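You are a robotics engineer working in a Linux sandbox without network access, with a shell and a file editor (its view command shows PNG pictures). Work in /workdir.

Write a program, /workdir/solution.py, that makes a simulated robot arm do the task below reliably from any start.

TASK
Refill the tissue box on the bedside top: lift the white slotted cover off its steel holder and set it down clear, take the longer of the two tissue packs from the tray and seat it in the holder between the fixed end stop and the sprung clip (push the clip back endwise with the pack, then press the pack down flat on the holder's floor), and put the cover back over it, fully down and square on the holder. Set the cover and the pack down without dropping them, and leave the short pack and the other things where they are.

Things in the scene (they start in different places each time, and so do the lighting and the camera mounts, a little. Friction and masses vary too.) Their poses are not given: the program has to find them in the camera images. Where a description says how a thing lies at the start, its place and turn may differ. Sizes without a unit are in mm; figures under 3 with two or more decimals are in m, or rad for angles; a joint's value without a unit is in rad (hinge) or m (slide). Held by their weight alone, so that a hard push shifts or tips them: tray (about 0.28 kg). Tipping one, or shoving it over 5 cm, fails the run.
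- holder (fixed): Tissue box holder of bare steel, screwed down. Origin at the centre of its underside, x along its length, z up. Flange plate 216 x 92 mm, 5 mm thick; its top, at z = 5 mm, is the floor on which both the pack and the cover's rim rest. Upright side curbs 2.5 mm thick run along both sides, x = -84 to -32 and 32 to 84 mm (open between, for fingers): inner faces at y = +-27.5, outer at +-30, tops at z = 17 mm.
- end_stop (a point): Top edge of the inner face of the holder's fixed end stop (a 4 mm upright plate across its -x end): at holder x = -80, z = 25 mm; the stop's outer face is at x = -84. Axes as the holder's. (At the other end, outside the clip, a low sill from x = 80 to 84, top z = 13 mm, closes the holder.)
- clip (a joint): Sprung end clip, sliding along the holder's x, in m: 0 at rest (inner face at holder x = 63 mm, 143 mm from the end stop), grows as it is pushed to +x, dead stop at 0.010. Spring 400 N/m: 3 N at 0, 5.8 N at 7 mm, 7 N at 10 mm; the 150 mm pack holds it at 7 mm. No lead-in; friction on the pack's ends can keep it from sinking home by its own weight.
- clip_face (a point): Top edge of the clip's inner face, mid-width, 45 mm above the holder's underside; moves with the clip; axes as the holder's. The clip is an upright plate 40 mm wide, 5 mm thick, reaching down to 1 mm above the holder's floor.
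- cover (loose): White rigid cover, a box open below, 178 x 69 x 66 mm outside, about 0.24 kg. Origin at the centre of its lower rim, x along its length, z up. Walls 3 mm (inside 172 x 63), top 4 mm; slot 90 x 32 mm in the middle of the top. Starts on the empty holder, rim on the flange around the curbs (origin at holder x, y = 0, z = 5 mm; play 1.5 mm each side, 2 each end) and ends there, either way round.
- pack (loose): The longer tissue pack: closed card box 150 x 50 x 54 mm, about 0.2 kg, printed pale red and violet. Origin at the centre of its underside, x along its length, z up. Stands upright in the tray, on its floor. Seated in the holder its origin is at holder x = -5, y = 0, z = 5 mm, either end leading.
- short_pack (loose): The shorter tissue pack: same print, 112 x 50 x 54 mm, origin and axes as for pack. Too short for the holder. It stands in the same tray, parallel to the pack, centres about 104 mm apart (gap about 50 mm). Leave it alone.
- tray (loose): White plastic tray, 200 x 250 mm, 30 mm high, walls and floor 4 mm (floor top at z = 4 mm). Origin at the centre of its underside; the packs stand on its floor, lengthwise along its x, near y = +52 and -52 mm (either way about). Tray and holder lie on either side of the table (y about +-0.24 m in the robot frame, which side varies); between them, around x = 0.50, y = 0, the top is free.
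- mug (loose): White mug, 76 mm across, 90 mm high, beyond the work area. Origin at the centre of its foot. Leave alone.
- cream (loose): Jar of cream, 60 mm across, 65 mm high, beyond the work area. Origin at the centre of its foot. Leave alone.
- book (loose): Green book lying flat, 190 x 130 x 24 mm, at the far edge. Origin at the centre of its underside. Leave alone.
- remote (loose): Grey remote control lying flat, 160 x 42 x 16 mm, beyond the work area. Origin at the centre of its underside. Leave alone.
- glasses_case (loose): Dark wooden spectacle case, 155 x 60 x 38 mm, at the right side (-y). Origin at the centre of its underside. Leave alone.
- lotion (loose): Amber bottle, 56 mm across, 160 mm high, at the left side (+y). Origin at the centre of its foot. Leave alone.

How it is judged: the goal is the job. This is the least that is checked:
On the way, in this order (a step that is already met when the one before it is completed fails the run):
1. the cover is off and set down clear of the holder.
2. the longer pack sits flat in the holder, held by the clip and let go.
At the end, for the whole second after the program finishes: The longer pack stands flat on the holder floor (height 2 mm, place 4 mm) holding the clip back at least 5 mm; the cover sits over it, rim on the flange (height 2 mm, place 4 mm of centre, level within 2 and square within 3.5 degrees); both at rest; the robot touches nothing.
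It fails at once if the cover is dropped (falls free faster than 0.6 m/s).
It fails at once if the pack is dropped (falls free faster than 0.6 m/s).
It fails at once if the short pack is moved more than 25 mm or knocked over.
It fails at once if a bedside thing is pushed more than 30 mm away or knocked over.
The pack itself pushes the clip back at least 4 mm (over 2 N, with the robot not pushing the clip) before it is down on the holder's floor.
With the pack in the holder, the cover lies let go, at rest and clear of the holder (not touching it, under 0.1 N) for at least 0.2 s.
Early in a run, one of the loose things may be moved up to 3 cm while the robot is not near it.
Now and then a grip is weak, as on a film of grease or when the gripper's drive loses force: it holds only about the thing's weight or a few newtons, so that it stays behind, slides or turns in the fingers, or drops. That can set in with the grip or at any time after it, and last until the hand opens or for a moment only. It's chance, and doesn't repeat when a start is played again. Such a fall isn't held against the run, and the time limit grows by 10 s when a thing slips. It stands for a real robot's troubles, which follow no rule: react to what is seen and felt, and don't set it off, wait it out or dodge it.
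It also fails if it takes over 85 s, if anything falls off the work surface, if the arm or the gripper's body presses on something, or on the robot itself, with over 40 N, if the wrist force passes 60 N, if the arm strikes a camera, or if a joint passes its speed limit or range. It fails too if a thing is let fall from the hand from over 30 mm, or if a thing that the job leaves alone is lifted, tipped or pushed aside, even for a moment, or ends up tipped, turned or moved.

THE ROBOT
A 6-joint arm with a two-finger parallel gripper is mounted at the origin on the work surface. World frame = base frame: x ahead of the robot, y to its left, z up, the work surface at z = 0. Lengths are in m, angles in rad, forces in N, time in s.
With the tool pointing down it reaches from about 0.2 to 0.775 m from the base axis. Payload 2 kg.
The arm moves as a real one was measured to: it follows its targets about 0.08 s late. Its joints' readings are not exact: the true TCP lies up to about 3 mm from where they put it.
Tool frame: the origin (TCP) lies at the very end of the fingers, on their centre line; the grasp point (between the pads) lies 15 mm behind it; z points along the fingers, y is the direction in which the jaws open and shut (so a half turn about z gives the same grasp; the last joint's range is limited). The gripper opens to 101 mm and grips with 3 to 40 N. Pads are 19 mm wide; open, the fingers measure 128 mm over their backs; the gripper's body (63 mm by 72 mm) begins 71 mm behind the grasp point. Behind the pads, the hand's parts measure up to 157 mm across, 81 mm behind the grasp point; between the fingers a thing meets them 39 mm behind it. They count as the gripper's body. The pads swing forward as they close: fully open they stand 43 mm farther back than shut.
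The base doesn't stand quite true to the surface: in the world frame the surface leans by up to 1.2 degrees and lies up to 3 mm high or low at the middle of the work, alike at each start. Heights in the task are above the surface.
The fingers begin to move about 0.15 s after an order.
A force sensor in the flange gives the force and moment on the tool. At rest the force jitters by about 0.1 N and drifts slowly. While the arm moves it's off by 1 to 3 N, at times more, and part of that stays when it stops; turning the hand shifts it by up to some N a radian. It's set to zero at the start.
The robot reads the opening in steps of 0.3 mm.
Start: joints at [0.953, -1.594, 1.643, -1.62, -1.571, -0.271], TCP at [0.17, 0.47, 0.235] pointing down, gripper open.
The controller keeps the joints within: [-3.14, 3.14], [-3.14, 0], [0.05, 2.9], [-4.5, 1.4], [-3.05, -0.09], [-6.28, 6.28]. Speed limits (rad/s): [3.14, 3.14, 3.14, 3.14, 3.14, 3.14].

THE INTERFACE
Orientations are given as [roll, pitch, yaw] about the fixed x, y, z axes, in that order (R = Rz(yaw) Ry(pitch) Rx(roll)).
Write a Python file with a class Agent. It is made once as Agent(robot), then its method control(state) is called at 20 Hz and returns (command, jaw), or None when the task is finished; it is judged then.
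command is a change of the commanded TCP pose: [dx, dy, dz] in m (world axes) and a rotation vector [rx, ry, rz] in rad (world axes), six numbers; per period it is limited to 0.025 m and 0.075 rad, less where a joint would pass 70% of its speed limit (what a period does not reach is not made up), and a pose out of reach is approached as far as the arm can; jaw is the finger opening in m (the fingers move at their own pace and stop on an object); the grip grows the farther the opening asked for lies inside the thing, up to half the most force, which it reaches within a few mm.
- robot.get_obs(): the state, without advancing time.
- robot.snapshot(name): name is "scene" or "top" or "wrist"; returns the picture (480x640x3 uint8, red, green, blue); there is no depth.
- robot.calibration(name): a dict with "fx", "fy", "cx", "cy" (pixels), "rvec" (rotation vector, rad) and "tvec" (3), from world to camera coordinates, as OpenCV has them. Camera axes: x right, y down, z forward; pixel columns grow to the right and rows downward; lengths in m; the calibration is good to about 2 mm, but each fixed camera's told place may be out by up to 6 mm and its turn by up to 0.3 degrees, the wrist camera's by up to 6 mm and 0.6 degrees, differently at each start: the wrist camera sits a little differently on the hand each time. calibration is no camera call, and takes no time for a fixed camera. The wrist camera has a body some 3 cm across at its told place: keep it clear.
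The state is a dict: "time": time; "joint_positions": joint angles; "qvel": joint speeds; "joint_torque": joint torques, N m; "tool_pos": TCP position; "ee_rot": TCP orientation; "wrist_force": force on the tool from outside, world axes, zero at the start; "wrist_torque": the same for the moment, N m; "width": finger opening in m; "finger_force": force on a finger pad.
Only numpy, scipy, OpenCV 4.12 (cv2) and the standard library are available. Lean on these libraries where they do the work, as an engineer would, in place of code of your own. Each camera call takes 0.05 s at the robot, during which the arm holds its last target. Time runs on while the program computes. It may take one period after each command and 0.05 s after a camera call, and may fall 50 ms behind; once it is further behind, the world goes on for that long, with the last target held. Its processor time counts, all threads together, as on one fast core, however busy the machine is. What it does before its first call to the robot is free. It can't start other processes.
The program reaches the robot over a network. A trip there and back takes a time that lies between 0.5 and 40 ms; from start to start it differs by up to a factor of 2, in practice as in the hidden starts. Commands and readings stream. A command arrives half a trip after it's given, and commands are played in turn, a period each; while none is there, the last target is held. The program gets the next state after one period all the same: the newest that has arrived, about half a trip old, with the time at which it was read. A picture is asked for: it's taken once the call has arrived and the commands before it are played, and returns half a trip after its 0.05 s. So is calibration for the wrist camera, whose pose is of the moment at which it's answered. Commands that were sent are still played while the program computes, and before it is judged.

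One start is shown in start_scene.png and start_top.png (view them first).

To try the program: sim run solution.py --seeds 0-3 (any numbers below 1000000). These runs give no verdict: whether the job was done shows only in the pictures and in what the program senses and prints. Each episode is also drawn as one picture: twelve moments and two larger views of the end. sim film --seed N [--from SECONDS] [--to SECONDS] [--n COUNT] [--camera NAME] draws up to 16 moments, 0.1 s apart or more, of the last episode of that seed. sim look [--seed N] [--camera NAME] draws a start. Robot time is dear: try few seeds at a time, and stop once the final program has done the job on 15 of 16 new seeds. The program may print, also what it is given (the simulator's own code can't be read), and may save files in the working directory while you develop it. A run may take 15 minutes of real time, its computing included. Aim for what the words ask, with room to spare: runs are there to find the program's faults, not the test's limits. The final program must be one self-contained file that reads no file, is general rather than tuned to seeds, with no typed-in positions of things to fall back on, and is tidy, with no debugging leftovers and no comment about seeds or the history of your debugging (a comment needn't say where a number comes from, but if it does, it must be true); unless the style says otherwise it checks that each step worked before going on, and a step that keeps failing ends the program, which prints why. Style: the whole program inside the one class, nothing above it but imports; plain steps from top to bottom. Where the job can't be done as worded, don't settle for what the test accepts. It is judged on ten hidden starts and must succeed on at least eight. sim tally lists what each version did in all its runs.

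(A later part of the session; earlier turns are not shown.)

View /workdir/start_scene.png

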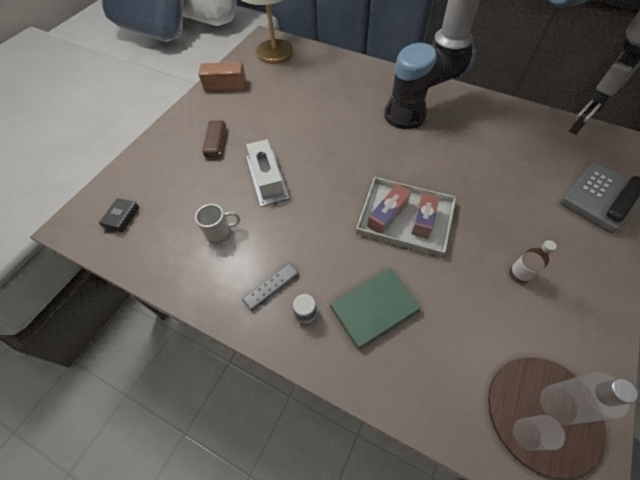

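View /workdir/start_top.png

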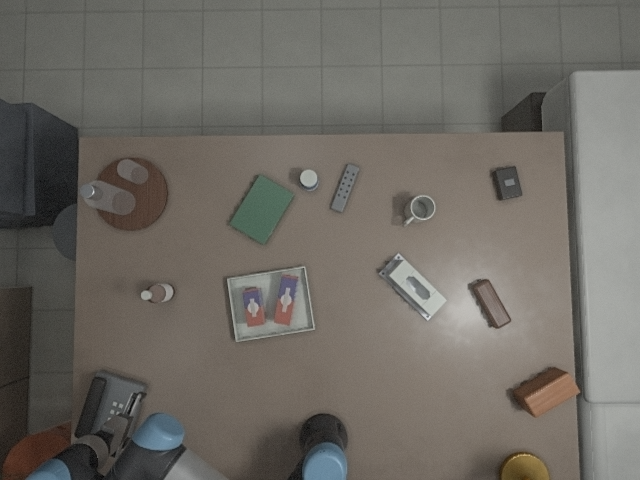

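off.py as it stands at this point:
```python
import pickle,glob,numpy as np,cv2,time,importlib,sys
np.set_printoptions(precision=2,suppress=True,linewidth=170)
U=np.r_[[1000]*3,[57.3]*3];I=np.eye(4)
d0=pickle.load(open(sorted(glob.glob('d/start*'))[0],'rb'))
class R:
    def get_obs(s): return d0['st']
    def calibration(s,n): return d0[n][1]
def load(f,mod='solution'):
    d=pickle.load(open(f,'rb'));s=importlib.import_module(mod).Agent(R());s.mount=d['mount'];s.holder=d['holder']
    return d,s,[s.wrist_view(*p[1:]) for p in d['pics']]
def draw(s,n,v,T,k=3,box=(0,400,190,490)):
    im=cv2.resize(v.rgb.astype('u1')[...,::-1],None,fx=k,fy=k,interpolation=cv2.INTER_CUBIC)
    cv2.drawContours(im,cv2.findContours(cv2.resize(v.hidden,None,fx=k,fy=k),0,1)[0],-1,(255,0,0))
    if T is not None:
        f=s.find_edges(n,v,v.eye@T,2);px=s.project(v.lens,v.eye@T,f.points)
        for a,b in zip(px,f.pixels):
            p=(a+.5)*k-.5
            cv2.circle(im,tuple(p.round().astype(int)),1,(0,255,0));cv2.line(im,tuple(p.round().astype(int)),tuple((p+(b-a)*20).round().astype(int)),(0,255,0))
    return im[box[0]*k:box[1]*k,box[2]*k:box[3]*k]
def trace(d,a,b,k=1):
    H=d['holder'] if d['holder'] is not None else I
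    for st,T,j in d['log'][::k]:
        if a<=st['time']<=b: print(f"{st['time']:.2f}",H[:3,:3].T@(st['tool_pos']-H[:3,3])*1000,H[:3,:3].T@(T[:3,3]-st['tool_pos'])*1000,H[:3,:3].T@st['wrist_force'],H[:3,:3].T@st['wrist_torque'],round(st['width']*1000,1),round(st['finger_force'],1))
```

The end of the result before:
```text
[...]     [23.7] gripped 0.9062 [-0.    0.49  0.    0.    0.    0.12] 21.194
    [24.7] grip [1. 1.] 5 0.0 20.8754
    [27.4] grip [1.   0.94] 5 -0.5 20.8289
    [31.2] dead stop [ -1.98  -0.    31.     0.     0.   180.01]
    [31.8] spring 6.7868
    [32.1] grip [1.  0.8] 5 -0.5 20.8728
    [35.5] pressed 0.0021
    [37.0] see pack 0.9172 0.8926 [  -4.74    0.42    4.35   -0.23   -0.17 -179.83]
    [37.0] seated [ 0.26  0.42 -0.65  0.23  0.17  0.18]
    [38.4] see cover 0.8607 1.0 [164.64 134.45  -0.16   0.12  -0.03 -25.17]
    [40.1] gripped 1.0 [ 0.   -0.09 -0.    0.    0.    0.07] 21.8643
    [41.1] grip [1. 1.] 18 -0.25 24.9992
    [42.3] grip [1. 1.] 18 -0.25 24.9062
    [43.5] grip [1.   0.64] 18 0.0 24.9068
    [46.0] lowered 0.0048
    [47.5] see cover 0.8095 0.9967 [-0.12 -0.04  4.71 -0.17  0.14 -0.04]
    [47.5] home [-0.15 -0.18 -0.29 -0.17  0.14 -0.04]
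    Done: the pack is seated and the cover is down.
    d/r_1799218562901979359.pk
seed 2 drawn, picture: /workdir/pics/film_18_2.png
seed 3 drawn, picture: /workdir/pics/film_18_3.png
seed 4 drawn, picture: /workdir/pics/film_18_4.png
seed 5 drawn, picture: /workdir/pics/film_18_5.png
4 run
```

```bash
cd /workdir; cat > a10.py <<'E'
from off import *
ims=[]
for f,t in(('d/r_1799218565285910565.pk',31.4),('d/r_1799218569711938560.pk',18.1),('d/r_1799218569711938560.pk',33.5)):
    d,s,vs=load(f)
    i,n,g,sp,(T,q)=[x for x in d['fits'] if abs(d['pics'][x[0]][0]-t)<.1][0]
    a=draw(s,n,vs[i],T,4,(50,330,270,380));b=draw(s,n,vs[i],None,4,(50,330,270,380))
    ims+=[a,b] if not ims else [a]
cv2.imwrite('m.png',np.hstack(ims))
trace(d,37.8,39);print()
d,s,vs=load('d/r_1799218566653740593.pk');trace(d,20,22.4,3);print()
d,s,vs=load('d/r_1799218562901979359.pk');trace(d,19.6,20.3)
E
python3 a10.py
```

View /workdir/m.png

View /workdir/pics/film_18_2.png

```text
37.84 [169.04 153.18 103.98] [-4.19 -3.71  0.17] [ 0.92  1.59 -2.63] [ 0.15 -0.2   0.02] 68.7 24.5
37.89 [166.83 151.16 104.03] [-7.54 -6.72  0.12] [ 2.29  1.56 -2.82] [ 0.2  -0.27 -0.  ] 68.7 26.7
37.94 [162.61 147.38 104.13] [-10.67  -9.57   0.02] [ 1.89  1.63 -2.84] [ 0.2  -0.26  0.01] 68.7 26.7
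37.99 [156.51 141.9  104.22] [-13.44 -12.11  -0.08] [ 1.4   0.62 -2.63] [ 0.16 -0.23  0.  ] 68.7 26.7
38.04 [148.73 134.91 104.29] [-15.8  -14.28  -0.15] [ 1.54  0.86 -1.98] [ 0.14 -0.21 -0.01] 68.7 26.7
38.09 [139.51 126.61 104.34] [-17.75 -16.07  -0.2 ] [ 0.64  0.71 -2.99] [ 0.13 -0.16  0.01] 68.7 26.7
38.14 [129.11 117.24 104.37] [-19.27 -17.47  -0.23] [ 1.74  1.51 -4.03] [ 0.08 -0.12  0.  ] 68.7 26.7
38.19 [117.77 107.   104.39] [-20.37 -18.47  -0.25] [ 0.46  0.37 -2.7 ] [ 0.07 -0.08 -0.01] 68.7 26.7
38.24 [105.74  96.15 104.38] [-21.03 -19.09  -0.24] [ 1.47  1.37 -2.33] [ 0.06 -0.05 -0.01] 68.7 26.7
38.29 [ 93.29  84.9  104.36] [-21.27 -19.31  -0.21] [ 1.13  0.84 -1.11] [ 0.04 -0.05 -0.01] 68.7 26.7
38.34 [ 80.66  73.49 104.32] [-21.08 -19.13  -0.17] [ 1.79  1.47 -3.36] [-0.02 -0.01 -0.  ] 68.7 26.7
38.39 [ 68.11  62.15 104.27] [-20.45 -18.57  -0.13] [ 1.12  1.29 -3.3 ] [-0.03  0.03  0.01] 68.7 26.7
38.44 [ 55.9   51.12 104.21] [-19.41 -17.62  -0.07] [ 1.05  1.44 -3.14] [-0.05  0.03  0.03] 68.7 26.7
38.49 [ 44.29  40.62 104.14] [-17.95 -16.29  -0.  ] [-0.23  0.15 -2.16] [-0.1   0.08  0.02] 68.7 26.7
38.54 [ 33.51  30.88 104.07] [-16.03 -14.56   0.07] [-1.16 -0.46 -1.95] [-0.1   0.11 -0.  ] 68.7 26.7
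38.59 [ 23.84  22.13 104.  ] [-13.71 -12.45   0.14] [-0.78 -0.47 -2.78] [-0.15  0.11 -0.  ] 68.7 26.7
38.64 [ 15.53  14.62 103.92] [-10.96  -9.97   0.22] [-1.54  0.05 -2.45] [-0.17  0.15 -0.01] 68.7 26.7
38.69 [  8.84   8.57 103.85] [-7.79 -7.09  0.3 ] [-0.46 -0.8  -2.48] [-0.2   0.18  0.  ] 68.7 26.7
38.74 [  4.01   4.21 103.78] [-4.19 -3.85  0.36] [-0.9   0.24 -3.73] [-0.21  0.23  0.01] 68.7 26.7
38.79 [  1.27   1.72 103.72] [-1.45 -1.36  0.42] [-0.64  0.52 -2.59] [-0.17  0.16  0.01] 68.7 26.7
38.84 [  0.24   0.76 103.76] [-0.42 -0.4   0.38] [-0.18  0.55 -2.84] [-0.08  0.07  0.01] 68.7 26.7
38.89 [ -0.01   0.5  103.75] [-0.18 -0.15  0.39] [ 0.05  0.97 -2.6 ] [-0.01 -0.    0.01] 68.7 26.7
38.94 [ -0.03   0.47 103.8 ] [-0.16 -0.11  0.34] [ 0.57  1.16 -2.91] [ 0.02 -0.03  0.01] 68.7 26.7

20.09 [-329.69 -391.81   91.91] [1.71 1.98 0.22] [-2.26  0.12 -2.5 ] [-0.1   0.05 -0.02] 49.7 22.4
20.24 [-324.47 -385.14   91.83] [6.13 7.49 0.3 ] [-2.2  -0.74 -2.47] [-0.11  0.09 -0.01] 49.7 22.4
20.39 [-311.6  -368.96   91.85] [ 9.87 12.26  0.28] [-2.01 -0.4  -2.54] [-0.09  0.04 -0.02] 49.7 22.4
20.54 [-292.31 -344.7    91.89] [12.86 16.14  0.24] [-2.26  0.   -3.06] [-0.06  0.04 -0.02] 49.7 22.4
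20.69 [-267.9  -313.98   91.93] [15.15 19.13  0.2 ] [-0.54 -0.45 -3.47] [-0.06  0.03 -0.02] 49.7 22.4
20.84 [-239.63 -278.38   91.95] [16.75 21.23  0.18] [-2.74 -0.28 -2.15] [-0.02  0.01 -0.01] 49.7 22.4
20.99 [-208.78 -239.5    91.99] [17.66 22.45  0.14] [-1.91 -0.56 -1.57] [-0.01 -0.02 -0.02] 49.7 15.9
21.14 [-176.64 -198.92   91.97] [17.91 22.75  0.16] [-2.97 -0.44 -2.1 ] [ 0.01 -0.01 -0.04] 49.7 25.0
21.29 [-144.43 -158.26   91.99] [17.46 22.19  0.14] [-0.53  0.35 -1.57] [ 0.03 -0.02 -0.01] 49.7 25.0
21.44 [-113.44 -119.09   91.99] [16.33 20.72  0.13] [-2.29 -0.51 -2.05] [ 0.05 -0.06 -0.03] 49.7 25.0
21.59 [-84.91 -83.01  91.99] [14.51 18.34  0.14] [-2.43 -0.35 -2.2 ] [ 0.08 -0.07 -0.02] 49.7 25.0
21.74 [-60.1  -51.6   91.95] [11.98 15.06  0.18] [-0.74  0.07 -1.42] [ 0.1  -0.08 -0.  ] 49.7 25.0
21.89 [-40.27 -26.48  91.96] [ 8.75 10.89  0.16] [-0.72 -1.65 -0.83] [ 0.11 -0.08 -0.03] 49.7 25.0
22.04 [-26.67  -9.23  91.99] [4.8  5.83 0.14] [-0.78  0.08 -2.01] [ 0.15 -0.11 -0.01] 49.7 25.0
22.19 [-20.53  -1.46  91.94] [0.61 0.52 0.19] [-0.48  0.52 -1.83] [ 0.1  -0.1  -0.01] 49.7 25.0
22.34 [-20.02  -0.8   91.93] [ 0.1  -0.13  0.2 ] [-0.75 -0.76 -1.81] [ 0.02 -0.01  0.  ] 49.7 25.0

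19.64 [521.56 159.78  11.23] [-0.08  0.06 -0.1 ] [ 0.2  -3.25  2.06] [-0.12 -0.08 -0.08] 49.7 21.1
19.69 [521.57 159.78  11.23] [-0.09  0.06 -0.1 ] [ 0.48 -3.29  1.78] [-0.18 -0.16 -0.06] 49.7 21.0
19.80 [521.55 159.8   11.17] [-0.06  0.04 -0.05] [ 1.   -3.83  1.13] [-0.22 -0.21 -0.09] 50.0 5.4
19.85 [521.55 159.8   11.17] [-0.06  0.04 -0.05] [ 0.68 -3.61  0.63] [-0.2 -0.2 -0.1] 50.0 5.3
19.90 [521.55 159.8   11.17] [-0.06  0.04 -0.05] [ 0.67 -3.55  0.75] [-0.2  -0.21 -0.09] 50.0 5.3
19.95 [521.5  159.84  11.14] [-0.01  0.   -0.01] [ 0.2  -3.66  0.69] [-0.16 -0.05 -0.09] 55.1 0.0
20.00 [521.48 159.84  11.13] [-0.  0. -0.] [ 0.65 -3.6   0.7 ] [-0.19 -0.04 -0.09] 59.6 0.0
20.05 [521.49 159.83  11.13] [-0.    0.01 -0.01] [ 0.4  -3.3   0.65] [-0.17 -0.05 -0.1 ] 59.9 0.0
20.10 [521.48 159.84  11.13] [-0.  0. -0.] [ 0.52 -3.4   0.69] [-0.19 -0.04 -0.08] 59.9 0.0
20.15 [521.48 159.84  11.12] [ 0. -0.  0.] [ 0.3  -3.45  0.63] [-0.18 -0.06 -0.06] 59.9 0.0
20.20 [521.48 159.84  11.12] [0. 0. 0.] [ 0.39 -3.25  0.69] [-0.19 -0.05 -0.08] 59.9 0.0
20.30 [521.43 159.9   11.21] [ 0.03 -0.06  1.45] [ 0.38 -3.2   0.01] [-0.19 -0.05 -0.07] 59.9 0.0
```

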